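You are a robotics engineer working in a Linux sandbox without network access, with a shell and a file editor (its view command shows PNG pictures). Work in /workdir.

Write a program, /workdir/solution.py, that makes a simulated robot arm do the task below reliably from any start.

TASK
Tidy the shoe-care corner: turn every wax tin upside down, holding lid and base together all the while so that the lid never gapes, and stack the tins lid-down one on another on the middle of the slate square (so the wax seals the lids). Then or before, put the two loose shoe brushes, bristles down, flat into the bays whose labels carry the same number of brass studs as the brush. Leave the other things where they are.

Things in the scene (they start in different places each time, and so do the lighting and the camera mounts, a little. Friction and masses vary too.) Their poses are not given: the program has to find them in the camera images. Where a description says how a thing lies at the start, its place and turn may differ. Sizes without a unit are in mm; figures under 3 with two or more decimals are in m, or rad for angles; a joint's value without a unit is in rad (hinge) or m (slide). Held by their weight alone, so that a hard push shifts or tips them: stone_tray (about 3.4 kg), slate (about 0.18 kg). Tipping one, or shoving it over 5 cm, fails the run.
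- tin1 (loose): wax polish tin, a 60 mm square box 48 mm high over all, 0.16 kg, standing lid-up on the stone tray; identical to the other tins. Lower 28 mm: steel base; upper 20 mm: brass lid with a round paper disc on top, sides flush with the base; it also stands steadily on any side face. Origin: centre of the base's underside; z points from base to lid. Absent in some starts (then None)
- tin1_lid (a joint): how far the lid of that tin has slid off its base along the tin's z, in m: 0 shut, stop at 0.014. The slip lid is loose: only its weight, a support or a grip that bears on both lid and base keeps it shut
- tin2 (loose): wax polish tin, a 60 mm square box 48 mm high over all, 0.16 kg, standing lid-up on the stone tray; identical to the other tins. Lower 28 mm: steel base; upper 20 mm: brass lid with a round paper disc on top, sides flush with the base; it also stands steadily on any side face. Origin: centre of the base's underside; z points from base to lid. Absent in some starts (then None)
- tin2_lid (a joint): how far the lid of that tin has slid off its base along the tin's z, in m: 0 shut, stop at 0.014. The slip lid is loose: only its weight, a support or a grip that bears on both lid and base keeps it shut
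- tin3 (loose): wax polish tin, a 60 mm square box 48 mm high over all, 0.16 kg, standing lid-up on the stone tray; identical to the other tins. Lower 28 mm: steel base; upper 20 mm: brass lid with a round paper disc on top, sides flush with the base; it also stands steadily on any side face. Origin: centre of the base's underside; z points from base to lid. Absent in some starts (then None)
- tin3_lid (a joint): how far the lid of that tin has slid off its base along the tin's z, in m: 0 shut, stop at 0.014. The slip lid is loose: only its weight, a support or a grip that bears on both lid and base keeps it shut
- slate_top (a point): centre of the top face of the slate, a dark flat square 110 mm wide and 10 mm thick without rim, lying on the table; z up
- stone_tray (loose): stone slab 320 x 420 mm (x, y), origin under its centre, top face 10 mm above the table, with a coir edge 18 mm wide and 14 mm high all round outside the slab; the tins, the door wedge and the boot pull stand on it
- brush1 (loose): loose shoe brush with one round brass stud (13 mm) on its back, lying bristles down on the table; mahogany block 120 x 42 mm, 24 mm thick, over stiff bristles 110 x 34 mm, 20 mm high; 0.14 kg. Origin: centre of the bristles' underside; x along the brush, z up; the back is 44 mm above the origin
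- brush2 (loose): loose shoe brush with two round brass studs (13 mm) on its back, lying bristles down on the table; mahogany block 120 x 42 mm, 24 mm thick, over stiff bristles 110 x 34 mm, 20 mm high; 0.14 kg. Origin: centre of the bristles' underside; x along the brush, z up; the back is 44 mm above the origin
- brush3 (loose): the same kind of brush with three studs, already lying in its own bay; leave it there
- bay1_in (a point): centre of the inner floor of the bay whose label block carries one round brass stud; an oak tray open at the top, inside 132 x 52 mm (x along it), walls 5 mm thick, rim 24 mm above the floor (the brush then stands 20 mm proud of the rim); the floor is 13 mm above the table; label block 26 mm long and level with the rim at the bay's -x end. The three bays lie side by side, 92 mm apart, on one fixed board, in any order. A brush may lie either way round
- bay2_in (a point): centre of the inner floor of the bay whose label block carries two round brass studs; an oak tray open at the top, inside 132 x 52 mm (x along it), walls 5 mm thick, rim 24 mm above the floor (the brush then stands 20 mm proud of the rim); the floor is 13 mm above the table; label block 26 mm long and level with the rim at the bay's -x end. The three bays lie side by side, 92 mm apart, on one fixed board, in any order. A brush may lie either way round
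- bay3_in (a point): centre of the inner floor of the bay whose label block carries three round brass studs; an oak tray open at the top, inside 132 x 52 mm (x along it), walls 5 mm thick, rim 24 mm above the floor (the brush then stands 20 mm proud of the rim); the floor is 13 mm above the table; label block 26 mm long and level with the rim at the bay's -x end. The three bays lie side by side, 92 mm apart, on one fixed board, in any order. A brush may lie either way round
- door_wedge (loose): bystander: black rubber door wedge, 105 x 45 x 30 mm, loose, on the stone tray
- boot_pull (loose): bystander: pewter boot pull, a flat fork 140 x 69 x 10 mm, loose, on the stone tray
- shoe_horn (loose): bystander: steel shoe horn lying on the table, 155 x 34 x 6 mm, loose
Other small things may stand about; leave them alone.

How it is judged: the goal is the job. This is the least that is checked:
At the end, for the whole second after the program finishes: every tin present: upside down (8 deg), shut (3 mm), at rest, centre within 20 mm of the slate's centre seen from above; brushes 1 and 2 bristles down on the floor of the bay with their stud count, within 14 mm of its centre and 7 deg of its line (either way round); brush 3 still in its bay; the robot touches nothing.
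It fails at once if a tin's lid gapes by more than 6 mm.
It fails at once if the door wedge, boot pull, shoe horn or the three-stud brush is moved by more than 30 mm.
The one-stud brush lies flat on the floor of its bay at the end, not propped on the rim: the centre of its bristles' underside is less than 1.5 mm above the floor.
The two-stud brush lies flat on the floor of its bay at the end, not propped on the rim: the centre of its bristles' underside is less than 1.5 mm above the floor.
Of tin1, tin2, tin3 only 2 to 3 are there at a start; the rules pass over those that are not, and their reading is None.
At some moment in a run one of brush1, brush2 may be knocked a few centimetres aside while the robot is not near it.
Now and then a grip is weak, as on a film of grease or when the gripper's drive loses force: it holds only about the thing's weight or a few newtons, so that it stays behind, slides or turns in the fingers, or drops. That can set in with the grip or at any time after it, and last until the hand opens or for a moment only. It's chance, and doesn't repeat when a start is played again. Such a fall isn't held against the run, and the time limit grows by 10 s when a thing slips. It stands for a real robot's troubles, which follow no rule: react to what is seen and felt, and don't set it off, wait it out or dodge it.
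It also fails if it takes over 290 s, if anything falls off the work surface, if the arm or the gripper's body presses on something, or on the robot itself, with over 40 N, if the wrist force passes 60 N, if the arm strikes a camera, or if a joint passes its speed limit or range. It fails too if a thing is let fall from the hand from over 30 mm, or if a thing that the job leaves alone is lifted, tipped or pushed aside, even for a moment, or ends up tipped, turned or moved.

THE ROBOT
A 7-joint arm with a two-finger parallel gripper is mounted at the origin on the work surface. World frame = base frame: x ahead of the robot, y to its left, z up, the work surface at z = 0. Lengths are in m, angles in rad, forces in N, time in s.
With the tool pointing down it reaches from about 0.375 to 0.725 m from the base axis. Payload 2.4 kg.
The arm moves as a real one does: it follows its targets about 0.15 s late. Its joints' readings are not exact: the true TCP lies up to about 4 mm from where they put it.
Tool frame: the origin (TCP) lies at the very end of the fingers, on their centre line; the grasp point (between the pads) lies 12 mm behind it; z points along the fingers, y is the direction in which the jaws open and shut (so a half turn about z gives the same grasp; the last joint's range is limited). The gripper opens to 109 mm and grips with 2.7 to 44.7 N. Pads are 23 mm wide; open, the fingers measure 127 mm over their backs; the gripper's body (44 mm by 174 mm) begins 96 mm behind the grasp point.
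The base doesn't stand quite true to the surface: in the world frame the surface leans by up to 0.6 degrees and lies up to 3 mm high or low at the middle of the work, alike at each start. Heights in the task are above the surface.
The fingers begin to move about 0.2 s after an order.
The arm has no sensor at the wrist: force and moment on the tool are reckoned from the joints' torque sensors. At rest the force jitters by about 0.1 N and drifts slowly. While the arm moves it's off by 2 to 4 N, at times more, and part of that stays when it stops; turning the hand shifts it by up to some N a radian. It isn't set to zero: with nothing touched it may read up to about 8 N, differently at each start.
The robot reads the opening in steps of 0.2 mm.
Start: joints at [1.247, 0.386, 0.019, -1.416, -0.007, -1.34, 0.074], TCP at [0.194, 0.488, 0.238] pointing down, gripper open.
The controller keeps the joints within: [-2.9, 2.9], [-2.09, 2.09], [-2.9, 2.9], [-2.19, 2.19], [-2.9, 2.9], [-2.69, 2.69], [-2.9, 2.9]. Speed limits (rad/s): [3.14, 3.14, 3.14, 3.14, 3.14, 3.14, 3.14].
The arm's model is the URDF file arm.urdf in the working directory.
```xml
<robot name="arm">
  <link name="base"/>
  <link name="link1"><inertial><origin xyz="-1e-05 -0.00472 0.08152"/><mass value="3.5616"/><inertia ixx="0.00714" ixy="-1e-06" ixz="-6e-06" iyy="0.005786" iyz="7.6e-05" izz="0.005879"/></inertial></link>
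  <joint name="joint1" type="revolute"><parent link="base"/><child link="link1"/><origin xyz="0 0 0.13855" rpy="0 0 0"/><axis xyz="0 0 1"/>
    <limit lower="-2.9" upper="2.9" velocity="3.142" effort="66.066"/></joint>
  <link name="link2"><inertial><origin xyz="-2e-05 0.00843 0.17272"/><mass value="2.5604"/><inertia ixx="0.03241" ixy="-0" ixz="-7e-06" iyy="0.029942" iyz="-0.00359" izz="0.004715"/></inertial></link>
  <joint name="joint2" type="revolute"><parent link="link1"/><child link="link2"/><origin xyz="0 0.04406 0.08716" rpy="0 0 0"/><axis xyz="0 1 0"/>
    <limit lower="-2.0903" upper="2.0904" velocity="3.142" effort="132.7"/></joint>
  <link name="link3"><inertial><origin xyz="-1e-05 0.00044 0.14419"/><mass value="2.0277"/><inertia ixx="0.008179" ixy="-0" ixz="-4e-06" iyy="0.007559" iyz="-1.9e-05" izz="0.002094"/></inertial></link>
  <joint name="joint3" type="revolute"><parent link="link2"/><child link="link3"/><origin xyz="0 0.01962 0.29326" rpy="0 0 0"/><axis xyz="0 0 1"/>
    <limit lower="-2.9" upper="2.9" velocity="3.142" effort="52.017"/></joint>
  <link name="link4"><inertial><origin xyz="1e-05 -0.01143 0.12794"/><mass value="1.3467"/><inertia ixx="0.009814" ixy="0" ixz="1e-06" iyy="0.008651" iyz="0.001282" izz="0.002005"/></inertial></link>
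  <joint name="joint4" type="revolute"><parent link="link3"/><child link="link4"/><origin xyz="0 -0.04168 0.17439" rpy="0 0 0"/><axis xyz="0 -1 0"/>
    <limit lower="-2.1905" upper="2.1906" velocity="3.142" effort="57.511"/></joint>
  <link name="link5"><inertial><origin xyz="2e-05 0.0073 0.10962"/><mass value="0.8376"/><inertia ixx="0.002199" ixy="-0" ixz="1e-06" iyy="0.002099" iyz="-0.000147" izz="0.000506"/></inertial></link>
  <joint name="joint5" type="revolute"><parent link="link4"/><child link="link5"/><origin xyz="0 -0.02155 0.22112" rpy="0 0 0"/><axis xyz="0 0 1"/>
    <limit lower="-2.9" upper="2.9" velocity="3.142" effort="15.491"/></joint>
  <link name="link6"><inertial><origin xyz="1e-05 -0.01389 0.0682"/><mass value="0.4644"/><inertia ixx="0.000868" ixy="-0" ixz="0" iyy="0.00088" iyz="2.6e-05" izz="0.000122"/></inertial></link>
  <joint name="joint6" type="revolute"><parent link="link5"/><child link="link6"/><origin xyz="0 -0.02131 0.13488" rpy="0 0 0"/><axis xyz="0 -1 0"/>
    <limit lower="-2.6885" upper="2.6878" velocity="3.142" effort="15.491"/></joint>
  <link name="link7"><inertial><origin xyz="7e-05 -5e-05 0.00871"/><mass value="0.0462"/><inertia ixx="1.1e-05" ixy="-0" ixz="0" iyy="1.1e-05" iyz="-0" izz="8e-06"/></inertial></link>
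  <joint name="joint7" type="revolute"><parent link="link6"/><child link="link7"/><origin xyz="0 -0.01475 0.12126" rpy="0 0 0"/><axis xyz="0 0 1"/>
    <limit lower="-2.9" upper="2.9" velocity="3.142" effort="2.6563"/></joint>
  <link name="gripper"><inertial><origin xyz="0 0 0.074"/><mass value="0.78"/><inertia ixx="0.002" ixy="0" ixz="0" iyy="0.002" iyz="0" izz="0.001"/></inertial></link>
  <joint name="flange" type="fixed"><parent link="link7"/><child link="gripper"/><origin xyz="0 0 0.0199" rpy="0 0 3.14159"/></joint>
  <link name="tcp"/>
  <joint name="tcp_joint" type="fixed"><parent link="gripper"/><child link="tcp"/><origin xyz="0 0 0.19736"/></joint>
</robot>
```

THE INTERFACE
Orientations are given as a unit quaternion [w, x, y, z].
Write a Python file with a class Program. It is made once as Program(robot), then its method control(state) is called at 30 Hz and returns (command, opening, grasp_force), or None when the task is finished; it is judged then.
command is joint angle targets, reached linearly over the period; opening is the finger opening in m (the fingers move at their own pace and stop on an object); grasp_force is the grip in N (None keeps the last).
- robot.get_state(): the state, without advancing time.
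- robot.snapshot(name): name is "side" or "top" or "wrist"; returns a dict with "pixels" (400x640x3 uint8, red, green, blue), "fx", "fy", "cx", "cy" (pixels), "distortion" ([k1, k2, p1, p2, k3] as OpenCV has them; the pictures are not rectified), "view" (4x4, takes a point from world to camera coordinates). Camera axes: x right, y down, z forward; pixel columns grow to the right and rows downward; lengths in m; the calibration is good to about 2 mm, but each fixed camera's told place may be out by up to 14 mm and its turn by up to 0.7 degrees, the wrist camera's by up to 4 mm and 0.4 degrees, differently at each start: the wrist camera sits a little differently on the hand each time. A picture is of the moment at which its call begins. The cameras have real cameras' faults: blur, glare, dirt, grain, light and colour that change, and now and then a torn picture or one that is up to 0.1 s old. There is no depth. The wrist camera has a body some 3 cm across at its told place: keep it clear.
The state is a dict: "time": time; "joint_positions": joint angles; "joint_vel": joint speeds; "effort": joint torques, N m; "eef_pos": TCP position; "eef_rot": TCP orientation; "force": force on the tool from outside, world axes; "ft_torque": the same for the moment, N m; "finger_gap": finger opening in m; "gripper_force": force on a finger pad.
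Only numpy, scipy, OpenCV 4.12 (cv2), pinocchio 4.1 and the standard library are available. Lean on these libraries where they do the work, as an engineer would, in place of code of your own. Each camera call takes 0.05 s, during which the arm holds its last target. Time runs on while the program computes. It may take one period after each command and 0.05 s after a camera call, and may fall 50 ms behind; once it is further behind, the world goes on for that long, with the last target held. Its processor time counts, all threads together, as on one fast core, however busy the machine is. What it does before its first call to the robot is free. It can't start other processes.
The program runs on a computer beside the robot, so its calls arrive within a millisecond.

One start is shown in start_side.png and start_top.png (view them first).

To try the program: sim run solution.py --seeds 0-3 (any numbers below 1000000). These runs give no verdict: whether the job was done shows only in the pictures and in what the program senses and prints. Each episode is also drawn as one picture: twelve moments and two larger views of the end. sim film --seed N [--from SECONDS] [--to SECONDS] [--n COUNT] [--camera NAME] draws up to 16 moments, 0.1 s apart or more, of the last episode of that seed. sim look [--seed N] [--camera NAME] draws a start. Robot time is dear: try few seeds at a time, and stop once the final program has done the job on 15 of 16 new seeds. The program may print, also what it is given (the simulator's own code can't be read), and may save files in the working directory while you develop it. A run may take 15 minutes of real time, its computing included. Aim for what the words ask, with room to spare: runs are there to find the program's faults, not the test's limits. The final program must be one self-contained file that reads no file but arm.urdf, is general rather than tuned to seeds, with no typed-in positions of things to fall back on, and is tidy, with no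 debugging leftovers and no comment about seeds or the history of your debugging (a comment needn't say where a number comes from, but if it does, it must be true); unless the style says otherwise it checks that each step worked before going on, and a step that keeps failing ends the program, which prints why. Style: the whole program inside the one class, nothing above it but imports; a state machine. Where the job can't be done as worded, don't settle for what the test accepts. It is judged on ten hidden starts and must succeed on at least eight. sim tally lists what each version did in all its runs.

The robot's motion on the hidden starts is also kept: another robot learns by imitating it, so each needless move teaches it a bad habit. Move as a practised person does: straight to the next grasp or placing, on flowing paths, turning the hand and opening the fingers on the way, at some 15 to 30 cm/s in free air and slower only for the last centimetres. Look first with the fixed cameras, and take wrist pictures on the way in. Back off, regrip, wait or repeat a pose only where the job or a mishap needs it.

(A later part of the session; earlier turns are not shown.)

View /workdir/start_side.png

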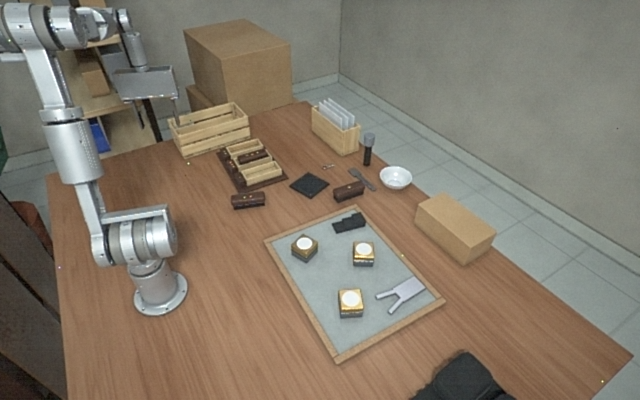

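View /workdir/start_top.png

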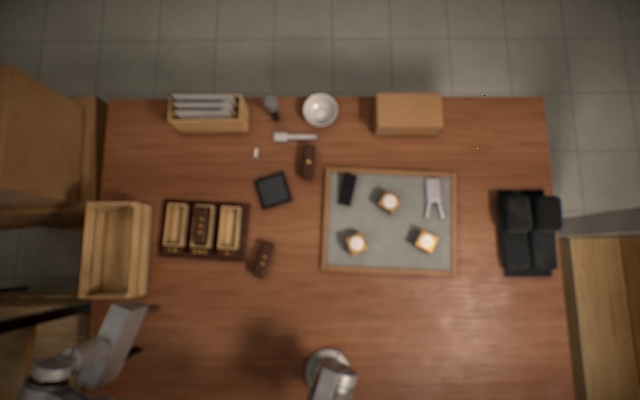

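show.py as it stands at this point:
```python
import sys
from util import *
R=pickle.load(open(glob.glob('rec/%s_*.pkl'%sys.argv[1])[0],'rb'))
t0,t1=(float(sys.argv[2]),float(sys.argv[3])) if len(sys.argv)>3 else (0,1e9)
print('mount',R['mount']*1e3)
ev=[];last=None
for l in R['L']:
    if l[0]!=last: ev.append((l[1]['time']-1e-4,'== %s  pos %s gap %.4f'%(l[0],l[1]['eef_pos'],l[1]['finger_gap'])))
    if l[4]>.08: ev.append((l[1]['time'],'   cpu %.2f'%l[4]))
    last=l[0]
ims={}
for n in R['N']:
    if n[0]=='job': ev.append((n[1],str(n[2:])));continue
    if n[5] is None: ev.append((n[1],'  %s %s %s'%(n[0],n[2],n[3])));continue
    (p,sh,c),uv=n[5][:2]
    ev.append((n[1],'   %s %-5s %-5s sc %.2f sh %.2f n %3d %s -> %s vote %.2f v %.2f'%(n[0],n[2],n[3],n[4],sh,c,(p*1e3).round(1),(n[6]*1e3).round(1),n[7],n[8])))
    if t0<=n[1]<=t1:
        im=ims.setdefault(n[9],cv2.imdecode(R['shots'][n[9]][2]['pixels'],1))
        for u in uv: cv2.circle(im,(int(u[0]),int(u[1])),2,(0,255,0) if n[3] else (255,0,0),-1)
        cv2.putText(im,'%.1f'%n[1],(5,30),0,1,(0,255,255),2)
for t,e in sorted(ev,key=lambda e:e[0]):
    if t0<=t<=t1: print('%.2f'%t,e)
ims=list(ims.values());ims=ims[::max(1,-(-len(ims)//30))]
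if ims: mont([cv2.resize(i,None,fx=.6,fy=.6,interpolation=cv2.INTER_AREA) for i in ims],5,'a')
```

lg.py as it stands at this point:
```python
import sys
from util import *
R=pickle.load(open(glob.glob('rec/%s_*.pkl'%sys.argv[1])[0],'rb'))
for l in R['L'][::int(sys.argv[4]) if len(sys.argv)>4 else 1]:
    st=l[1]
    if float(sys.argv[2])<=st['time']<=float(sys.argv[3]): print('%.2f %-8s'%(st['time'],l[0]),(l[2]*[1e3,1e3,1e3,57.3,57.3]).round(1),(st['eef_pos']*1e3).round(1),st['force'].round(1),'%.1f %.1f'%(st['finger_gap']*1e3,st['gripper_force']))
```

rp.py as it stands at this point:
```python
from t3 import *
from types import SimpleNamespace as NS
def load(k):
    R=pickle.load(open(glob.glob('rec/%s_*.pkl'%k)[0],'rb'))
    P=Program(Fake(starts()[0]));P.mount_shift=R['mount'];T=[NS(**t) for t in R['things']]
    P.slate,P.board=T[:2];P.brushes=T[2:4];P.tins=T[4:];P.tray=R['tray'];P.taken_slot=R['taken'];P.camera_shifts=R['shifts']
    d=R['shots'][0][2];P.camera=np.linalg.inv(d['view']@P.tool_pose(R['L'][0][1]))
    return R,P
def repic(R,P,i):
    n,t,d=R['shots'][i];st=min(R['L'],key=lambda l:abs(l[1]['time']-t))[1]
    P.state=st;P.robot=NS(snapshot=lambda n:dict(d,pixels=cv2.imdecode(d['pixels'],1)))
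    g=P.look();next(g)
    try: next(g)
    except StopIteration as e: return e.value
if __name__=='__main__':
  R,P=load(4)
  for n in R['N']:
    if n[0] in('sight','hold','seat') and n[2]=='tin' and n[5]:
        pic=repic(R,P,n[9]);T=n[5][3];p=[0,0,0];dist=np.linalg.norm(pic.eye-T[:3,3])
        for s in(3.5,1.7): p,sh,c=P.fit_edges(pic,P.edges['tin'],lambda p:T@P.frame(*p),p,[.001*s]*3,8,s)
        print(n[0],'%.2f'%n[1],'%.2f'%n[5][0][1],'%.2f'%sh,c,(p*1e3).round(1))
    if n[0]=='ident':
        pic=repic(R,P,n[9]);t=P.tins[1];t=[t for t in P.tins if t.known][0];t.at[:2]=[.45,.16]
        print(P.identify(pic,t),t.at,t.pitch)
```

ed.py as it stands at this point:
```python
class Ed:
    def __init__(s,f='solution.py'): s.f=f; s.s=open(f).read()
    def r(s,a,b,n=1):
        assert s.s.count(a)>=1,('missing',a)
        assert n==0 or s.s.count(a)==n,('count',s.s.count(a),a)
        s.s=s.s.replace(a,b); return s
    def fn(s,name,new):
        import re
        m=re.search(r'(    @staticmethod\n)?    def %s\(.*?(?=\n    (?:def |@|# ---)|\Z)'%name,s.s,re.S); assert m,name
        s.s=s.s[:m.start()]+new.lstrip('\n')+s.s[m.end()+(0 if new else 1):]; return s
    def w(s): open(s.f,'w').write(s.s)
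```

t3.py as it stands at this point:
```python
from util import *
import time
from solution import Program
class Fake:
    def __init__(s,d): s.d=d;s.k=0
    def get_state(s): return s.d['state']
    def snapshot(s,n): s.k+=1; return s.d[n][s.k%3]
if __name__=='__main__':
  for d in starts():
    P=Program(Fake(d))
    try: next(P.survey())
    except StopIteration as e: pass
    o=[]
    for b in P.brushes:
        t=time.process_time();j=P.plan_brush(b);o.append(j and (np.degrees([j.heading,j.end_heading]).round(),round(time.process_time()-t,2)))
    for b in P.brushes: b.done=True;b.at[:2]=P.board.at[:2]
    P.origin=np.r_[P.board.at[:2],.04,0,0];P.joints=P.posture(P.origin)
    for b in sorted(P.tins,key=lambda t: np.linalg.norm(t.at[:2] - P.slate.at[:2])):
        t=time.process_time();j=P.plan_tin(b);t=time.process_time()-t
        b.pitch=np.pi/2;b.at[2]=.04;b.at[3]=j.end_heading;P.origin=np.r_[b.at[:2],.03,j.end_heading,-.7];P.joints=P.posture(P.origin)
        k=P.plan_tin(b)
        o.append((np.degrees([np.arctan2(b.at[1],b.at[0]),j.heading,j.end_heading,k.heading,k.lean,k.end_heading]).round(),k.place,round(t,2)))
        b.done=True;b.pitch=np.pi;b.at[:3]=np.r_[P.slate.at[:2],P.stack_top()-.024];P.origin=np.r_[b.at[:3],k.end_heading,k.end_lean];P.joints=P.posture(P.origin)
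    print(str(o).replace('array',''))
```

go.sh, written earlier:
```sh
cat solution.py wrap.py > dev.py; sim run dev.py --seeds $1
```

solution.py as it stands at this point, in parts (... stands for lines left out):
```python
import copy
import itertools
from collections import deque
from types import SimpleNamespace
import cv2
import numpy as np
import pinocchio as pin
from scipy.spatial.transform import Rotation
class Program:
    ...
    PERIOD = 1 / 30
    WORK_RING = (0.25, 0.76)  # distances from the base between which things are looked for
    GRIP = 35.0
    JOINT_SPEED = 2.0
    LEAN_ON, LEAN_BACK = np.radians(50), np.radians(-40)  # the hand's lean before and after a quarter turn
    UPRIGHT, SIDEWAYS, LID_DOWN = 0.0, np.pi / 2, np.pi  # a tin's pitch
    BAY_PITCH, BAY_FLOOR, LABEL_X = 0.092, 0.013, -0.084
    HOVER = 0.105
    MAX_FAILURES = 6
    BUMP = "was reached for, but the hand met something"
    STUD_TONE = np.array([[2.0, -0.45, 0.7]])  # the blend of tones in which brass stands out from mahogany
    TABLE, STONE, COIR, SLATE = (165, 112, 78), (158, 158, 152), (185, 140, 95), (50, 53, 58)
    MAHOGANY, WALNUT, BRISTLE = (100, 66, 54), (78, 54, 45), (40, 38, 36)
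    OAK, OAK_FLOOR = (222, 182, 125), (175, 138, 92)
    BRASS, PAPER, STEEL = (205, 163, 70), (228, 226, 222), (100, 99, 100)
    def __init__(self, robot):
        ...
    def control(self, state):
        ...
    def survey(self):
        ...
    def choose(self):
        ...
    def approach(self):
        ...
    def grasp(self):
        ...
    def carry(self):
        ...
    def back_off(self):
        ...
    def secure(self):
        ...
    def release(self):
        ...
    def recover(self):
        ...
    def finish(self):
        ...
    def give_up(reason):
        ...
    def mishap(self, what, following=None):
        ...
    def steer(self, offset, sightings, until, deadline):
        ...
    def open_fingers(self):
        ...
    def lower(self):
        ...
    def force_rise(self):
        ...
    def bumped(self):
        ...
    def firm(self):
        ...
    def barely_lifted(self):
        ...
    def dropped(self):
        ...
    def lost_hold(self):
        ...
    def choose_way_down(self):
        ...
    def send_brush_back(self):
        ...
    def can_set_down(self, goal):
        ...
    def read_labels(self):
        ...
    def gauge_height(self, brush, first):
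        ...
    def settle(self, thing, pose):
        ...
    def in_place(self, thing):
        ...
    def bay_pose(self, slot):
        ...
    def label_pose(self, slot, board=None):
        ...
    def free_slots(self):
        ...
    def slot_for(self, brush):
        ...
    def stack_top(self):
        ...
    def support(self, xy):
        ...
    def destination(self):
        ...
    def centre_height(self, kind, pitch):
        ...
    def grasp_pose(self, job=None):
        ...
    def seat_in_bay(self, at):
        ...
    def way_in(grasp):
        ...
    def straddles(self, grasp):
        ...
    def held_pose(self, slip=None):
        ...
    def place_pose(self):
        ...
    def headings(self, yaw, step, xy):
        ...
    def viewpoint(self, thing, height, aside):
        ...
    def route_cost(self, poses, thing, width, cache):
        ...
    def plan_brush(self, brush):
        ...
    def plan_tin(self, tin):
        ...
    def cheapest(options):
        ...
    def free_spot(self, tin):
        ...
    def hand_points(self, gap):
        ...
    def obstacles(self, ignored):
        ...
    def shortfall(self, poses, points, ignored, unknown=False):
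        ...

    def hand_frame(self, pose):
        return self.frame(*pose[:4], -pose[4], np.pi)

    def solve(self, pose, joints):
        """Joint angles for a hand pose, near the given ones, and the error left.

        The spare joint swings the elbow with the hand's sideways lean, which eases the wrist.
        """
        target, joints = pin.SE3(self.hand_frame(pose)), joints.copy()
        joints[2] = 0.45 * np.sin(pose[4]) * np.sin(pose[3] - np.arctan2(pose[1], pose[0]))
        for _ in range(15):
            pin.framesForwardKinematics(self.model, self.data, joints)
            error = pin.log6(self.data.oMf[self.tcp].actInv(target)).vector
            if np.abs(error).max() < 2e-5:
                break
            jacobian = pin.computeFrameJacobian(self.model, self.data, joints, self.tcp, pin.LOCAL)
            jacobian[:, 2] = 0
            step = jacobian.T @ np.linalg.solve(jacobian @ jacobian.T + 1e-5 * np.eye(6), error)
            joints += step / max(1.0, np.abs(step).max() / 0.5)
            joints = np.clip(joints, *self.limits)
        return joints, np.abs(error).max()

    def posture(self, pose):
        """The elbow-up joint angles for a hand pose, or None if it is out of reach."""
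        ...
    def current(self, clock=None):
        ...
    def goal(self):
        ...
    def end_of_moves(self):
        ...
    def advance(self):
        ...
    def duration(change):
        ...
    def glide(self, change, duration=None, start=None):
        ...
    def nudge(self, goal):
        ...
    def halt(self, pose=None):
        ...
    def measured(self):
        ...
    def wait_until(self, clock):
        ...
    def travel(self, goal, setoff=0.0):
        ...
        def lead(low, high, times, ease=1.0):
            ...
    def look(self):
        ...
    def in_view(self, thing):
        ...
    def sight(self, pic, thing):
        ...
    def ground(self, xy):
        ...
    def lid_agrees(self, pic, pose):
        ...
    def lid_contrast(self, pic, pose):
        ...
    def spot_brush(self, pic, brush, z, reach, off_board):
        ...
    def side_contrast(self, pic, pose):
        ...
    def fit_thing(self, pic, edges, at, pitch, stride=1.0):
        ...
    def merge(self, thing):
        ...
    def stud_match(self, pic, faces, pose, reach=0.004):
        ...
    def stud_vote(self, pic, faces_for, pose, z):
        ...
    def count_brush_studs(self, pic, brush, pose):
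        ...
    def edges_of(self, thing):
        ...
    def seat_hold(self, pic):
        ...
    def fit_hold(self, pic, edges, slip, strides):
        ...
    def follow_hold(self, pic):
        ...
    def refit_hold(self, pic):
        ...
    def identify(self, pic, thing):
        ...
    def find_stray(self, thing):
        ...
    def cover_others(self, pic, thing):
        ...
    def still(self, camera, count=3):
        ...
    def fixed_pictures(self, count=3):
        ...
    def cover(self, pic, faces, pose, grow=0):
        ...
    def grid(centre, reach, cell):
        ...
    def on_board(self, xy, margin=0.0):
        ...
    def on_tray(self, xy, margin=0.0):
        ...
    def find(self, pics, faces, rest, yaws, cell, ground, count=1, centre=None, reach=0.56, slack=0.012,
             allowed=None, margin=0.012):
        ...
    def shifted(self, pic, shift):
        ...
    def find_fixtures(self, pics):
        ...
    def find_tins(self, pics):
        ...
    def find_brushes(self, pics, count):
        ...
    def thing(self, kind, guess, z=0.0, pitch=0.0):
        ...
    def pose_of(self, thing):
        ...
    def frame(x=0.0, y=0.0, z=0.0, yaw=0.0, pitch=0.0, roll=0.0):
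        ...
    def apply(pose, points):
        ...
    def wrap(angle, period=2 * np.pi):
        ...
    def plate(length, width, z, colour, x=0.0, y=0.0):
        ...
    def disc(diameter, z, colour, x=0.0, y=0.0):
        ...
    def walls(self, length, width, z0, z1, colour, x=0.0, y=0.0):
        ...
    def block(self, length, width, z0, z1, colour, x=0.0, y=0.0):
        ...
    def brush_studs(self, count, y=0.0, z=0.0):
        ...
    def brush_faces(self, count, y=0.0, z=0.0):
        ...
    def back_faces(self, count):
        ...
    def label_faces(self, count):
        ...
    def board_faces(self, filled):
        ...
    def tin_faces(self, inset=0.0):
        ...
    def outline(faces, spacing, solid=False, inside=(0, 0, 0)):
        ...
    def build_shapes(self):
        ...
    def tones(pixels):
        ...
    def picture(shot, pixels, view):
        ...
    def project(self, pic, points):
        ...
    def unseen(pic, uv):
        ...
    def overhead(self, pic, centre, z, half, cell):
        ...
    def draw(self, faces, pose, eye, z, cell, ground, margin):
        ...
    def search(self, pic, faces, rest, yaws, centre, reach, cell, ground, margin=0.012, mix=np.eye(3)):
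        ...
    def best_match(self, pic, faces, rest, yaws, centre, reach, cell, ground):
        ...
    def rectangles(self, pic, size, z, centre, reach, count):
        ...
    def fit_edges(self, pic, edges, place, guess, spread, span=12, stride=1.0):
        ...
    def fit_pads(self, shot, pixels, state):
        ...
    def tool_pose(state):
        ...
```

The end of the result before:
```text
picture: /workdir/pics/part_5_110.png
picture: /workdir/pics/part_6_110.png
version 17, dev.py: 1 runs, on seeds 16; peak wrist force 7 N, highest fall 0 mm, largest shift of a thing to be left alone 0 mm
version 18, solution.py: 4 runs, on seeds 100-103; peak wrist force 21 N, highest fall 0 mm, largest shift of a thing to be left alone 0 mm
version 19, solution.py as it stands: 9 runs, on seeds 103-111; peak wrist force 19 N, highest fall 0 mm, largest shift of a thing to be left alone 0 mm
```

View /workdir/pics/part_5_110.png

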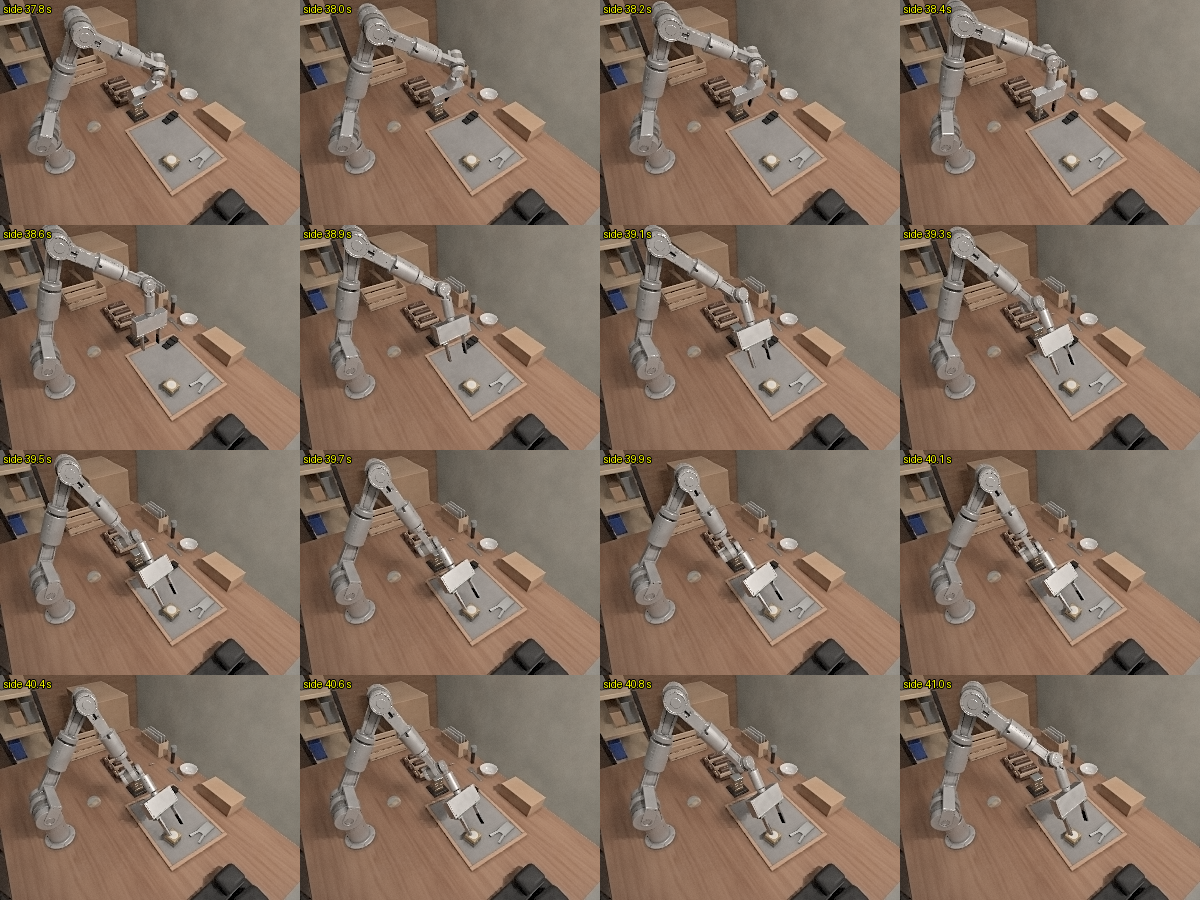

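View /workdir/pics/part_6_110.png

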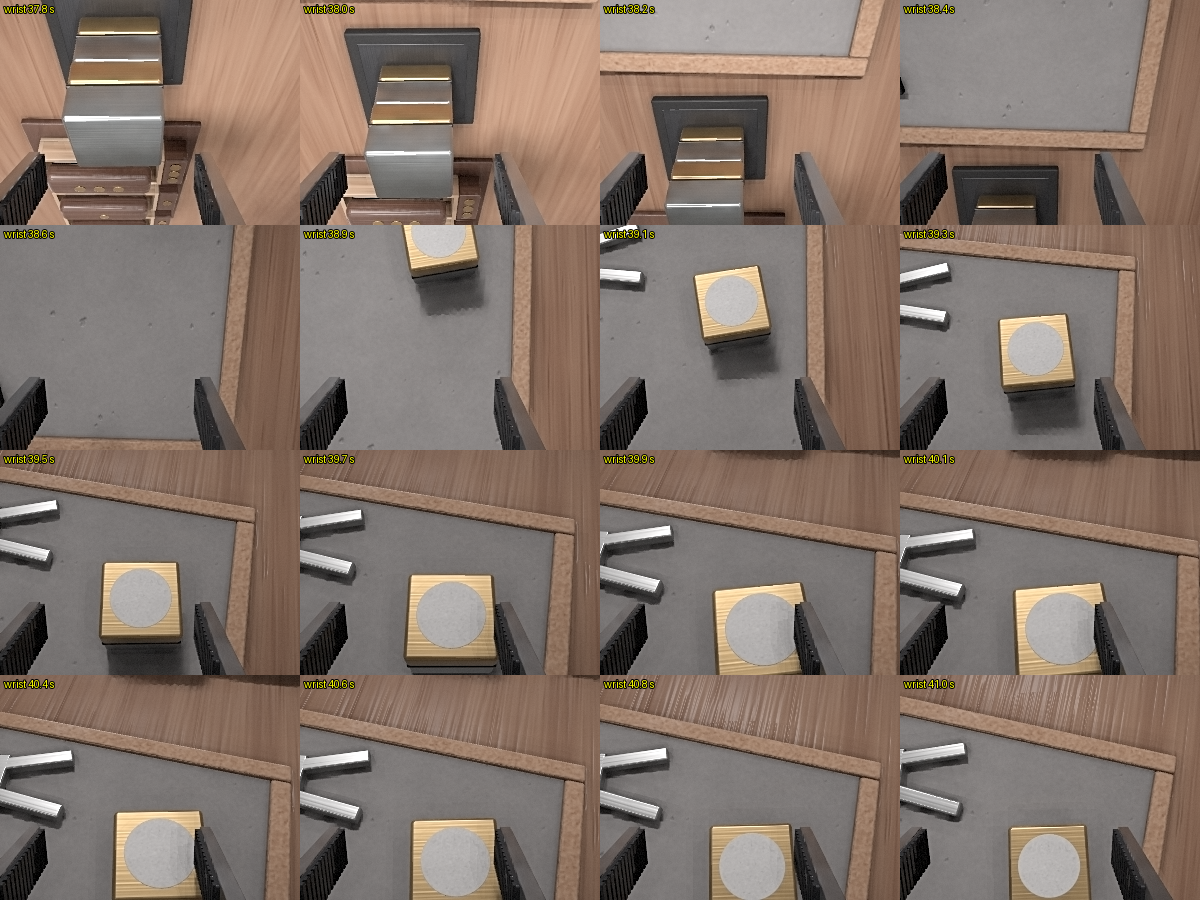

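```bash
cd /workdir && sh go.sh 110; python show.py 27 36 42
```

View /workdir/pics/a.png

```text
seed 110: ran (55.56 s, 1.76 s of it while the program computed)
  peaks (forces smoothed over 0.04 s; joint_speed as a share of its limit): {'wrist_N': 19.27, 'joint_speed': 0.78}
  printed:
    39.9 s: the tin was reached for, but the hand met something.
    Done: 3 tins stacked lid-down, both brushes in their bays.
    rec/27_66.pkl
seed 110 drawn, picture: /workdir/pics/film_80_110.png
1 run
mount [-2.8186  0.1732 -2.2064]
36.46 == release  pos [0.5078 0.0904 0.0704] gap 0.0600
36.82 == approach  pos [0.5076 0.0909 0.0698] gap 0.0782
36.83    sight tin   True  sc 0.09 sh 0.91 n  44 [ 507.3   83.2 1563.2] -> [ 507.3   83.2   82.2 1563.2] vote 0.77 v 0.01
36.83 ('tin', 'spot', array([ 0.44 , -0.336,  0.034,  0.   ]), array([ -90., -120.,   50.]))
38.91    sight tin   True  sc 0.55 sh 0.87 n  91 [ 448.7 -334.3  173.2] -> [ 448.7 -334.3   34.   173.2] vote 0.61 v 0.23
39.12    sight tin   True  sc 0.65 sh 0.93 n 114 [ 448.6 -335.3  174.7] -> [ 448.6 -334.9   34.   174.1] vote 0.66 v 0.18
39.34    sight tin   True  sc 0.67 sh 0.89 n 114 [ 447.6 -334.   178.2] -> [ 448.1 -334.4   34.   176.3] vote 0.64 v 0.14
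39.56    sight tin   True  sc 0.71 sh 0.89 n 114 [ 446.9 -334.   175.8] -> [ 447.6 -334.3   34.   176.1] vote 0.55 v 0.14
39.77    sight tin   True  sc 0.59 sh 1.00 n  56 [ 446.3 -334.   167.9] -> [ 447.1 -334.2   34.   172.9] vote 0.69 v 0.13
39.86 == recover  pos [ 0.4743 -0.3342  0.0682] gap 0.0861
41.76 == approach  pos [ 0.4738 -0.3804  0.195 ] gap 0.1089
41.76    cpu 0.27
41.76    ident tin   True  sc 0.00 sh 0.00 n   0 [ 455.8 -340.1   34.   228.3] -> [ 455.8 -340.1   34.   228.3] vote 0.00 v 0.00
41.76 ('tin', 'spot', array([ 0.456, -0.34 ,  0.034,  0.228]), array([-167., -122.,   50.]))
```

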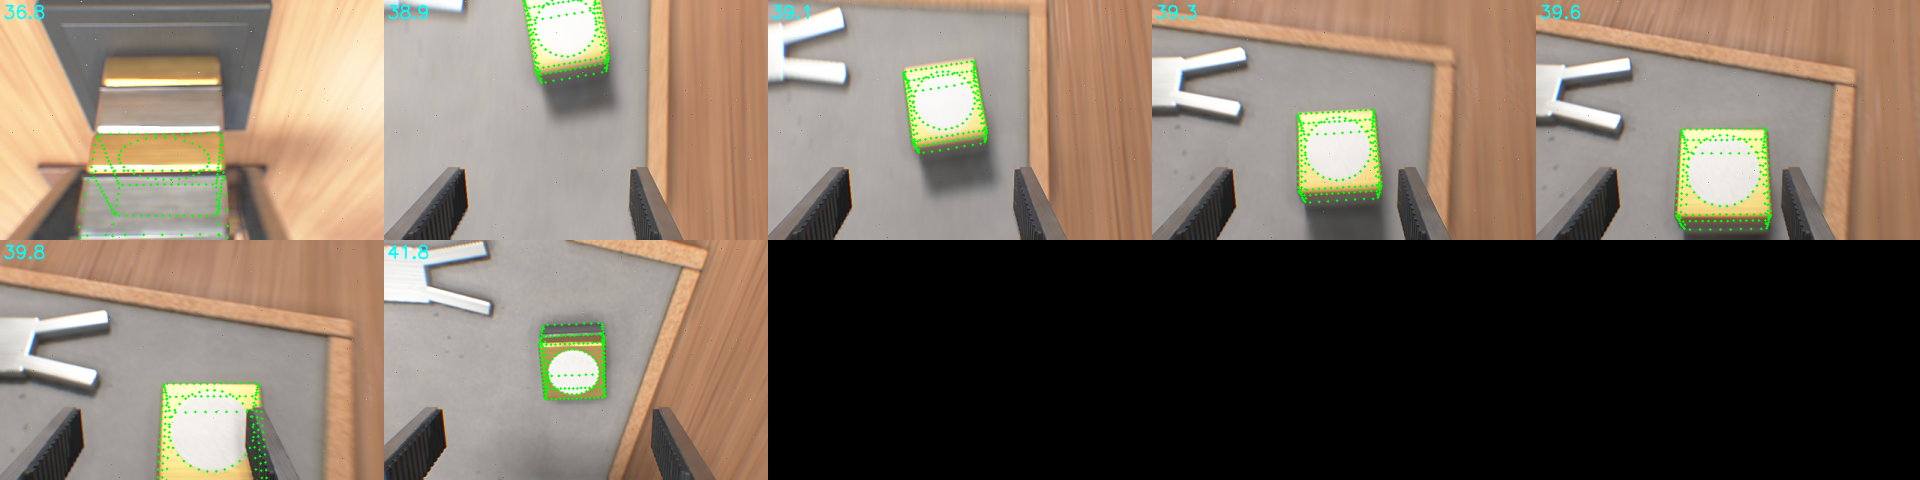

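```bash
cd /workdir && python lg.py 27 38.2 40.1 2; cat > t10.py <<'E'
from rp import *
import pinocchio as pin
for k in list(range(6,19))+[25,26,27]:
    R,P=load(k);E=[]
    for l in R['L']:
        pin.framesForwardKinematics(P.model,P.data,l[5]);p=P.data.oMf[P.tcp].translation
        E.append(np.linalg.norm(p-l[2][:3]))
        if k==27 and 38.4<l[1]['time']<40: print('%.2f'%l[1]['time'],l[5].round(2),(l[5]-l[1]['joint_positions']).round(2),round(E[-1]*1e3,1))
    print(k,'max cmd error mm',round(max(E)*1e3,1),R['L'][np.argmax(E)][1]['time'],'q4 min',min(l[5][3] for l in R['L']).round(2))
E
python t10.py
```

```text
38.24 approach [476.4 -83.6 131.6 -90.2  -4.6] [486.9 -31.2 131.1] [-8.5  3.3  0.6] 85.9 0.0
38.31 approach [ 472.8 -103.9  131.8  -90.2   -0.5] [483.9 -48.4 131.3] [-8.9  3.7  0.1] 85.9 0.0
38.38 approach [ 469.2 -124.2  132.1  -90.2    3.7] [480.5 -66.6 131.4] [-8.5  4.1 -0. ] 85.9 0.0
38.44 approach [ 465.6 -144.1  132.3  -90.2    7.7] [477.1 -85.7 131.4] [-8.4  5.  -0.7] 85.9 0.0
38.51 approach [ 462.2 -163.5  132.5  -90.1   11.7] [ 473.5 -106.2  131.5] [-7.6  3.9 -0.9] 85.9 0.0
38.58 approach [ 458.8 -182.1  132.8  -90.1   15.4] [ 469.9 -126.3  131.6] [-8.5  3.3 -1.2] 85.9 0.0
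38.64 approach [ 455.7 -199.8  133.   -90.1   19. ] [ 466.4 -146.   132. ] [-9.2  3.  -1.3] 85.9 0.0
38.71 approach [ 452.7 -216.3  133.2  -90.1   22.4] [ 463.3 -165.2  133.2] [-9.8  3.3  0.1] 85.9 0.0
38.77 approach [ 450.  -231.5  133.3  -90.1   25.5] [ 460.2 -183.6  133.9] [-8.8  4.8  0.4] 85.9 0.0
38.84 approach [ 447.6 -245.2  133.4  -90.1   28.3] [ 457.1 -200.9  134.3] [-9.1  4.7 -0.5] 85.9 0.0
38.91 approach [ 444.5 -266.9  129.7  -89.6   32.8] [ 454.3 -217.   134.5] [-9.2  5.1 -0.2] 85.9 0.0
39.02 approach [ 444.5 -277.6  125.4  -88.    35.1] [ 449.8 -242.4  133.9] [-9.4  3.7 -0.6] 85.9 0.0
39.09 approach [ 446.2 -290.1  117.5  -84.7   37.8] [ 448.7 -255.3  132.5] [-8.9  3.2 -0.3] 85.9 0.0
39.21 approach [ 448.5 -299.4  108.   -81.6   40. ] [ 448.7 -275.9  125.9] [-8.8  2.5 -1.8] 85.9 0.0
39.27 approach [ 449.6 -304.   100.8  -80.3   41. ] [ 449.8 -284.9  121.6] [-8.6  3.  -0.3] 85.9 0.0
39.34 approach [ 449.8 -311.7   86.5  -80.    42.8] [ 451.7 -292.1  115.6] [-8.1  2.9 -1.1] 85.9 0.0
39.46 approach [ 449.7 -316.3   77.5  -80.    43.9] [ 452.4 -302.6  102.8] [-8.8  2.3 -1.6] 85.9 0.0
39.52 approach [ 449.5 -322.4   65.5  -80.    45.4] [ 452.7 -308.4   95.5] [-9.3  1.3 -0.6] 85.9 0.0
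39.64 approach [ 449.3 -327.6   55.1  -79.9   46.7] [ 460.6 -317.    82.6] [-7.8  2.1 -1.4] 85.9 0.0
39.71 approach [ 449.  -330.8   49.   -79.9   47.5] [ 465.5 -321.5   76.8] [-8.5  3.  -0.5] 85.9 0.0
39.77 approach [ 448.8 -335.8   39.2  -79.9   48.7] [ 470.2 -326.    70.8] [-8.4  2.6 -0.8] 85.9 0.0
39.89 recover  [ 474.3 -334.2   68.3  -79.2   48.8] [ 476.  -337.1   68.1] [-9.9  7.6 18.6] 86.1 9.7
39.96 recover  [ 474.3 -334.2   69.4  -79.2   48.8] [ 477.4 -341.2   68.9] [-10.    5.1  10.7] 86.1 6.0
40.02 recover  [ 474.3 -334.2   71.3  -79.2   48.8] [ 477.3 -338.8   69. ] [-8.3  3.   3.2] 86.1 3.1
40.09 recover  [ 474.3 -334.2   73.4  -79.2   48.8] [ 477.3 -334.4   68.8] [-7.7  1.  -0.2] 85.9 0.5
6 max cmd error mm 0.0 12.2667 q4 min -1.96
7 max cmd error mm 0.0 4.35 q4 min -1.83
8 max cmd error mm 0.0 10.5167 q4 min -1.89
9 max cmd error mm 0.0 11.0167 q4 min -2.01
10 max cmd error mm 0.0 10.125 q4 min -1.93
11 max cmd error mm 0.0 9.5083 q4 min -2.0
12 max cmd error mm 0.0 12.4917 q4 min -2.01
13 max cmd error mm 0.0 4.0167 q4 min -1.99
14 max cmd error mm 0.0 31.5583 q4 min -1.96
15 max cmd error mm 0.0 10.3667 q4 min -2.02
16 max cmd error mm 0.0 12.875 q4 min -1.95
17 max cmd error mm 0.0 9.9167 q4 min -1.94
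18 max cmd error mm 0.0 15.25 q4 min -1.98
25 max cmd error mm 0.0 30.5 q4 min -2.03
26 max cmd error mm 0.0 11.975 q4 min -1.92
38.41 [-0.11  0.39 -0.04 -1.75 -0.1  -0.98  1.48] [ 0.08 -0.01 -0.09 -0.04 -0.19  0.06  0.1 ] 0.0
38.44 [-0.09  0.39 -0.06 -1.76 -0.13 -0.97  1.5 ] [ 0.08 -0.01 -0.09 -0.05 -0.19  0.06  0.1 ] 0.0
38.48 [-0.08  0.39 -0.07 -1.77 -0.17 -0.96  1.53] [ 0.08 -0.   -0.09 -0.05 -0.2   0.06  0.11] 0.0
38.51 [-0.07  0.39 -0.09 -1.78 -0.21 -0.95  1.55] [ 0.07 -0.   -0.08 -0.05 -0.2   0.07  0.11] 0.0
38.54 [-0.05  0.4  -0.1  -1.79 -0.25 -0.93  1.57] [ 0.07  0.   -0.08 -0.06 -0.2   0.07  0.12] 0.0
38.58 [-0.04  0.4  -0.11 -1.81 -0.28 -0.92  1.6 ] [ 0.07  0.01 -0.08 -0.06 -0.2   0.07  0.12] 0.0
38.61 [-0.03  0.4  -0.12 -1.82 -0.32 -0.91  1.62] [ 0.07  0.01 -0.08 -0.06 -0.2   0.07  0.13] 0.0
38.64 [-0.02  0.4  -0.13 -1.83 -0.36 -0.89  1.65] [ 0.06  0.01 -0.07 -0.06 -0.2   0.07  0.13] 0.0
38.67 [-0.01  0.41 -0.15 -1.84 -0.39 -0.88  1.68] [ 0.06  0.01 -0.07 -0.06 -0.2   0.07  0.13] 0.0
38.71 [-0.01  0.41 -0.15 -1.85 -0.43 -0.87  1.7 ] [ 0.05  0.02 -0.07 -0.06 -0.2   0.07  0.14] 0.0
38.74 [ 0.    0.42 -0.16 -1.86 -0.47 -0.86  1.73] [ 0.05  0.02 -0.06 -0.06 -0.2   0.07  0.14] 0.0
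38.77 [ 0.01  0.42 -0.17 -1.87 -0.5  -0.85  1.76] [ 0.04  0.02 -0.06 -0.06 -0.2   0.06  0.14] 0.0
38.81 [ 0.01  0.42 -0.18 -1.88 -0.54 -0.84  1.78] [ 0.04  0.02 -0.06 -0.06 -0.2   0.06  0.14] 0.0
38.84 [ 0.02  0.43 -0.19 -1.89 -0.57 -0.83  1.81] [ 0.03  0.03 -0.05 -0.06 -0.2   0.06  0.14] 0.0
38.88 [ 0.02  0.44 -0.2  -1.91 -0.63 -0.81  1.86] [ 0.03  0.03 -0.05 -0.07 -0.22  0.06  0.17] 0.0
38.91 [ 0.03  0.45 -0.21 -1.94 -0.7  -0.79  1.91] [ 0.03  0.04 -0.05 -0.08 -0.25  0.08  0.19] 0.0
38.99 [ 0.03  0.46 -0.21 -1.95 -0.74 -0.77  1.94] [ 0.02  0.03 -0.04 -0.07 -0.2   0.07  0.15] 0.0
39.02 [ 0.03  0.46 -0.21 -1.97 -0.78 -0.75  1.97] [ 0.01  0.04 -0.03 -0.08 -0.22  0.08  0.15] 0.0
39.06 [ 0.02  0.47 -0.22 -1.99 -0.84 -0.73  2.  ] [ 0.01  0.03 -0.03 -0.09 -0.23  0.09  0.16] 0.0
39.09 [ 0.02  0.47 -0.22 -2.03 -0.93 -0.69  2.06] [-0.01  0.04 -0.02 -0.11 -0.29  0.12  0.19] 0.0
39.12 [ 0.01  0.48 -0.22 -2.07 -1.04 -0.65  2.13] [-0.02  0.04 -0.02 -0.13 -0.36  0.14  0.23] 0.0
39.21 [-0.    0.49 -0.21 -2.08 -1.09 -0.63  2.17] [-0.03  0.03 -0.01 -0.11 -0.29  0.11  0.19] 0.0
39.24 [-0.01  0.5  -0.21 -2.1  -1.15 -0.62  2.21] [-0.03  0.03 -0.01 -0.1  -0.3   0.11  0.2 ] 0.0
39.27 [-0.01  0.5  -0.21 -2.11 -1.19 -0.61  2.25] [-0.03  0.04 -0.   -0.1  -0.29  0.1   0.21] 0.0
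39.31 [-0.02  0.52 -0.21 -2.12 -1.26 -0.6   2.31] [-0.03  0.05 -0.01 -0.09 -0.31  0.08  0.23] 0.0
39.34 [-0.02  0.54 -0.22 -2.14 -1.33 -0.6   2.39] [-0.03  0.07 -0.01 -0.09 -0.32  0.07  0.27] 0.0
39.42 [-0.03  0.56 -0.22 -2.14 -1.37 -0.59  2.43] [-0.02  0.06 -0.01 -0.05 -0.23  0.03  0.22] 2.2
39.46 [-0.03  0.57 -0.22 -2.14 -1.41 -0.59  2.47] [-0.02  0.07 -0.01 -0.04 -0.23  0.03  0.22] 6.4
39.49 [-0.03  0.58 -0.22 -2.14 -1.45 -0.6   2.52] [-0.02  0.07 -0.01 -0.03 -0.23  0.02  0.23] 10.3
39.52 [-0.04  0.61 -0.22 -2.14 -1.51 -0.6   2.59] [-0.02  0.08 -0.01 -0.02 -0.25  0.01  0.26] 16.4
39.56 [-0.04  0.63 -0.23 -2.14 -1.57 -0.6   2.65] [-0.02  0.1  -0.01 -0.02 -0.27 -0.    0.28] 21.2
39.64 [-0.04  0.64 -0.23 -2.14 -1.6  -0.61  2.68] [-0.01  0.07 -0.01 -0.01 -0.19 -0.01  0.2 ] 23.4
39.67 [-0.05  0.65 -0.23 -2.14 -1.62 -0.61  2.71] [-0.01  0.07 -0.01 -0.01 -0.18 -0.01  0.2 ] 25.2
39.71 [-0.05  0.66 -0.23 -2.14 -1.65 -0.62  2.74] [-0.01  0.07 -0.01 -0.01 -0.17 -0.02  0.18] 26.7
39.74 [-0.05  0.68 -0.23 -2.14 -1.69 -0.63  2.78] [-0.01  0.07 -0.01 -0.   -0.17 -0.02  0.19] 29.0
39.77 [-0.05  0.7  -0.23 -2.14 -1.72 -0.63  2.82] [-0.01  0.08 -0.01 -0.   -0.17 -0.03  0.19] 30.7
39.86 [-0.02  0.66 -0.24 -2.12 -1.64 -0.63  2.75] [ 0.02  0.01 -0.01  0.02 -0.03 -0.    0.05] 17.2
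39.89 [-0.02  0.66 -0.24 -2.12 -1.57 -0.63  2.67] [ 0.02  0.   -0.01  0.02  0.07  0.   -0.05] 2.4
39.92 [-0.02  0.66 -0.24 -2.12 -1.56 -0.63  2.63] [ 0.02 -0.01 -0.    0.02  0.1   0.01 -0.11] 0.0
39.96 [-0.02  0.65 -0.24 -2.12 -1.56 -0.63  2.62] [ 0.02 -0.01 -0.    0.02  0.1   0.01 -0.12] 0.0
39.99 [-0.02  0.65 -0.24 -2.12 -1.55 -0.63  2.62] [ 0.02 -0.01 -0.    0.01  0.09  0.01 -0.11] 0.0
27 max cmd error mm 30.7 39.775 q4 min -2.14
```

```bash
cd /workdir && cp solution.py sol_v19.py && cat > e5.py <<'E'
from ed import Ed
e=Ed()
e.r('''            awkward = max(joints[5] + 0.6, 0) + max(joints[3] + 0.7, 0) + max(-1.95 - joints[3], 0)
            cost += np.linalg.norm((joints - last) * [1.5, 1.5, 1, 1, 1, 1, 0.6]) + 5 * awkward + penalty
''','''            awkward = max(joints[5] + 0.6, 0) + max(joints[3] + 0.7, 0)
            cramped = max(-1.9 - joints[3], 0) + 0.5 * max(abs(joints[6]) - 2.45, 0)  # little room for corrections
            cost += np.linalg.norm((joints - last) * [1.5, 1.5, 1, 1, 1, 1, 0.6]) + 5 * awkward + 25 * cramped + penalty
''')
e.r('''            self.nudge(self.grasp_pose() + offset)
''','''            if self.posture(self.grasp_pose()) is None:
                self.halt()
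                return self.OUT_OF_REACH
            self.nudge(self.grasp_pose() + offset)
''')
e.r('''        return self.mishap(trouble, "recover") if trouble else "grasp"
''','''        if trouble:
            return self.mishap(trouble, "choose" if trouble == self.OUT_OF_REACH else "recover")
        return "grasp"
''')
e.r('''met something"

''','''met something"
    OUT_OF_REACH = "lies so that the planned grasp is out of reach"

''')
e.w()
E
python e5.py; awk 'length>120{print NR": "$0}' solution.py; cat > t11.py <<'E'
from t3 import *
import sys,importlib,copy,pinocchio as pin
Program=importlib.import_module(sys.argv[1]).Program
rng=np.random.default_rng(0)
def run(P,q):
    """follow the queued path; worst position error, joint extremes"""
    w=0
    while P.moves:
        j=P.advance();pin.framesForwardKinematics(P.model,P.data,j)
        w=max(w,np.linalg.norm(P.data.oMf[P.tcp].translation-P.current()[:3]));q.append(j)
    return w
bad=0;n=0;Q=[];T=0
for i,d in enumerate(starts()):
    P=Program(Fake(d))
    try: next(P.survey())
    except StopIteration as e: pass
    base=copy.deepcopy((P.tins,P.brushes,P.slate,P.origin,P.joints))
    for rep in range(3):
        P.tins,P.brushes,P.slate,P.origin,P.joints=copy.deepcopy(base);P.job=None;P.hold=None;P.clock=0
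        ring=P.tins
        for t in P.tins: t.at[:2]+=rng.normal(0,.015,2)*(rep>0); t.at[3]+=rng.uniform(-.8,.8)*(rep>0)
        while True:
            try: next(P.choose())
            except StopIteration as e: nx=e.value
            if nx!='approach':
                if nx is None: print(i,rep,'gave up')
                break
            j,t=P.job,P.job.thing;q=[];n+=1
            if t.pitch==0: t.at[3]+=rng.choice([-.17,.17]);t.at[:2]+=rng.normal(0,.008,2)
            g=P.grasp_pose();P.opening=j.width+.026
            if P.posture(g) is None: print(i,rep,'replan',t.kind); t.at[3]-=0; P.job=j=P.plan_brush(t) if t.kind=='brush' else P.plan_tin(t); g=P.grasp_pose()
            if P.straddles(g): P.glide(g-P.goal())
            else:
                a=P.travel(g+P.HOVER*P.way_in(g));P.glide(-P.HOVER*P.way_in(g),1.3,a-.45)
            w=run(P,q)
            grip=np.linalg.inv(P.hand_frame(g))@P.pose_of(t)
            from types import SimpleNamespace as NS
            P.hold=NS(grip=grip,slip=np.zeros(3));j.slot=P.free_slots()[sum(b.done for b in P.brushes)%2]
            P.travel(P.place_pose());w=max(w,run(P,q))
            P.settle(t,P.hand_frame(P.goal())@P.held_pose());P.hold=None;t.done=j.place!='spot'
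            q=np.array(q);Q.append([q[:,3].min(),q[:,3].max(),np.abs(q[:,6]).max(),q[:,5].max()])
            if w>.001: bad+=1;print(i,rep,t.kind,j.place,'err %.1f'%(w*1e3),np.round(Q[-1],2),np.degrees([j.heading,j.end_heading,j.lean]).round(),t.at[:2])
        T+=P.clock
print(n,'transfers, bad',bad,'mean T',T/111);print(np.percentile(Q,[0,1,5,95,99,100],axis=0).round(2))
E
(python t11.py sol_v19 > o1.txt 2>&1 &  python t11.py solution > o2.txt 2>&1; wait); cat o1.txt; echo; cat o2.txt
```

```text
0 1 replan tin
3 2 replan tin
6 0 replan tin
7 0 replan tin
8 2 replan tin
9 1 replan tin
12 1 tin stack err 4.5 [-2.14 -1.7   2.64 -0.62] [-95. -87.  50.] [0.5205 0.105 ]
12 1 replan tin
12 2 replan tin
13 1 replan tin
14 2 replan tin
15 2 replan tin
15 2 replan tin
17 2 replan tin
18 0 replan tin
20 1 replan tin
21 0 tin spot err 29.6 [-2.14 -1.39  2.45 -0.51] [90. 70. 50.] [ 0.401  -0.1445]
21 1 tin spot err 26.1 [-2.14 -1.39  2.48 -0.52] [96. 66. 50.] [ 0.382  -0.1675]
22 0 replan tin
22 2 replan tin
23 2 replan tin
26 0 replan tin
28 1 replan tin
28 2 replan tin
30 0 replan tin
30 1 replan tin
34 2 replan tin
786 transfers, bad 3 mean T 34.257861371279205
[[-2.14 -1.84  0.33 -1.09]
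 [-2.08 -1.77  0.42 -1.07]
 [-2.04 -1.64  0.5  -1.02]
 [-1.55 -0.75  2.57 -0.62]
 [-1.52 -0.51  2.68 -0.53]
 [-1.49 -0.31  2.75 -0.46]]

16 1 tin spot err 1.4 [-2.14 -1.13  2.42 -0.51] [72. 62. 50.] [ 0.4073 -0.1604]
17 2 replan tin
21 0 tin spot err 5.9 [-2.14 -1.38  2.4  -0.57] [90. 70. 41.] [ 0.401  -0.1445]
21 1 tin spot err 4.4 [-2.14 -1.38  2.45 -0.58] [96. 66. 41.] [ 0.382  -0.1675]
32 2 tin stack err 43.9 [-2.14 -1.38  2.44 -0.5 ] [60.  3. 50.] [0.4065 0.1485]
786 transfers, bad 4 mean T 34.45448929780908
[[-2.14 -1.85  0.33 -1.09]
 [-2.1  -1.75  0.42 -1.07]
 [-2.04 -1.61  0.5  -1.02]
 [-1.55 -0.76  2.55 -0.6 ]
 [-1.52 -0.5   2.64 -0.5 ]
 [-1.49 -0.31  2.7  -0.4 ]]
```

```bash
cd /workdir && cat > e6.py <<'E'
from ed import Ed
e=Ed()
e.r('''        The spare joint swings the elbow with the hand's sideways lean, which eases the wrist.
''','''        The spare joint swings the elbow with the hand's sideways lean, which eases the wrist.
        Where a joint is at its limit, the hand's attitude gives way and the fingertips keep their place.
''')
e.r('''            jacobian[:, 2] = 0
            step = jacobian.T @ np.linalg.solve(jacobian @ jacobian.T + 1e-5 * np.eye(6), error)
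''','''            jacobian[:, 2] = 0
            step = jacobian.T @ np.linalg.solve(jacobian @ jacobian.T + 1e-5 * np.eye(6), error)
            stuck = (joints <= self.limits[0]) & (step < 0) | (joints >= self.limits[1]) & (step > 0)
            if stuck.any():
                weights = np.array([1, 1, 1, 0.03, 0.03, 0.03])
                jacobian = jacobian * ~stuck * weights[:, None]
                step = np.linalg.solve(jacobian.T @ jacobian + 1e-6 * np.eye(7), jacobian.T @ (weights * error))
''')
e.w()
s=open('t11.py').read()
s=s.replace("q.append(j)","q.append(j);A[0]=max(A[0],np.linalg.norm(pin.log3(P.data.oMf[P.tcp].rotation.T@P.hand_frame(P.current())[:3,:3])))").replace("bad=0;","A=[0];bad=0;").replace("if w>.001: bad+=1;print(","a=A[0];A[0]=0\n            if w>.001 or a>.01: bad+=1;print('ang %.1f'%np.degrees(a),")
open('t11.py','w').write(s)
E
python e6.py; python t11.py solution; python t3.py | awk 'NR%6==0'
```

```text
17 2 replan tin
ang 0.6 21 0 tin spot err 0.0 [-2.14 -1.38  2.4  -0.57] [90. 70. 41.] [ 0.401  -0.1445]
ang 4.4 32 2 tin stack err 0.2 [-2.14 -1.38  2.44 -0.59] [60.  3. 50.] [0.4065 0.1485]
786 transfers, bad 2 mean T 34.45452744758164
[[-2.14 -1.85  0.33 -1.09]
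 [-2.1  -1.75  0.42 -1.07]
 [-2.04 -1.61  0.5  -1.02]
 [-1.55 -0.76  2.55 -0.6 ]
 [-1.52 -0.5   2.64 -0.5 ]
 [-1.49 -0.31  2.7  -0.4 ]]
[(([ 0., -3.]), 0.0), (([ 0., -3.]), 0.0), (([-9., 60., 70., 70., 50., 75.]), 'stack', 0.04), (([-19.,  50.,  70.,  70.,  50.,  75.]), 'stack', 0.04)]
[(([0., 0.]), 0.0), (([-15.,   0.]), 0.0), (([-20.,  90.,  80.,  80.,  50.,  78.]), 'stack', 0.04), (([ -26.,  -90., -110., -110.,   50.,  -12.]), 'stack', 0.04)]
[(([15.,  3.]), 0.0), (([0., 3.]), 0.0), (([ -25., -120., -110., -110.,   50.,  -96.]), 'stack', 0.04), (([-39.,  10.,  20.,  20.,  50.,  -6.]), 'stack', 0.04)]
[(([0., 0.]), 0.0), (([0., 0.]), 0.0), (([-26.,  30.,  75.,  75.,  50.,  75.]), 'stack', 0.04), (([-42.,  20.,  30.,  30.,  50., -15.]), 'stack', 0.04)]
[(([-15.,   3.]), 0.0), (([0., 3.]), 0.0), (([ -14.,  -90., -100., -100.,   50.,  -78.]), 'stack', 0.04), (([ -19.,  -70., -100., -100.,   50.,  -78.]), 'stack', 0.04), (([ -31., -110., -120., -120.,   50.,  -78.]), 'stack', 0.04)]
[(([0., 3.]), 0.0), (([0., 3.]), 0.0), (([ -13., -140.,  -95.,  -95.,   50.,  -84.]), 'stack', 0.05), (([ -20.,  -90., -100., -100.,   50.,  -84.]), 'stack', 0.04), (([ -32., -110., -120., -120.,   50.,  -84.]), 'stack', 0.04)]
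```

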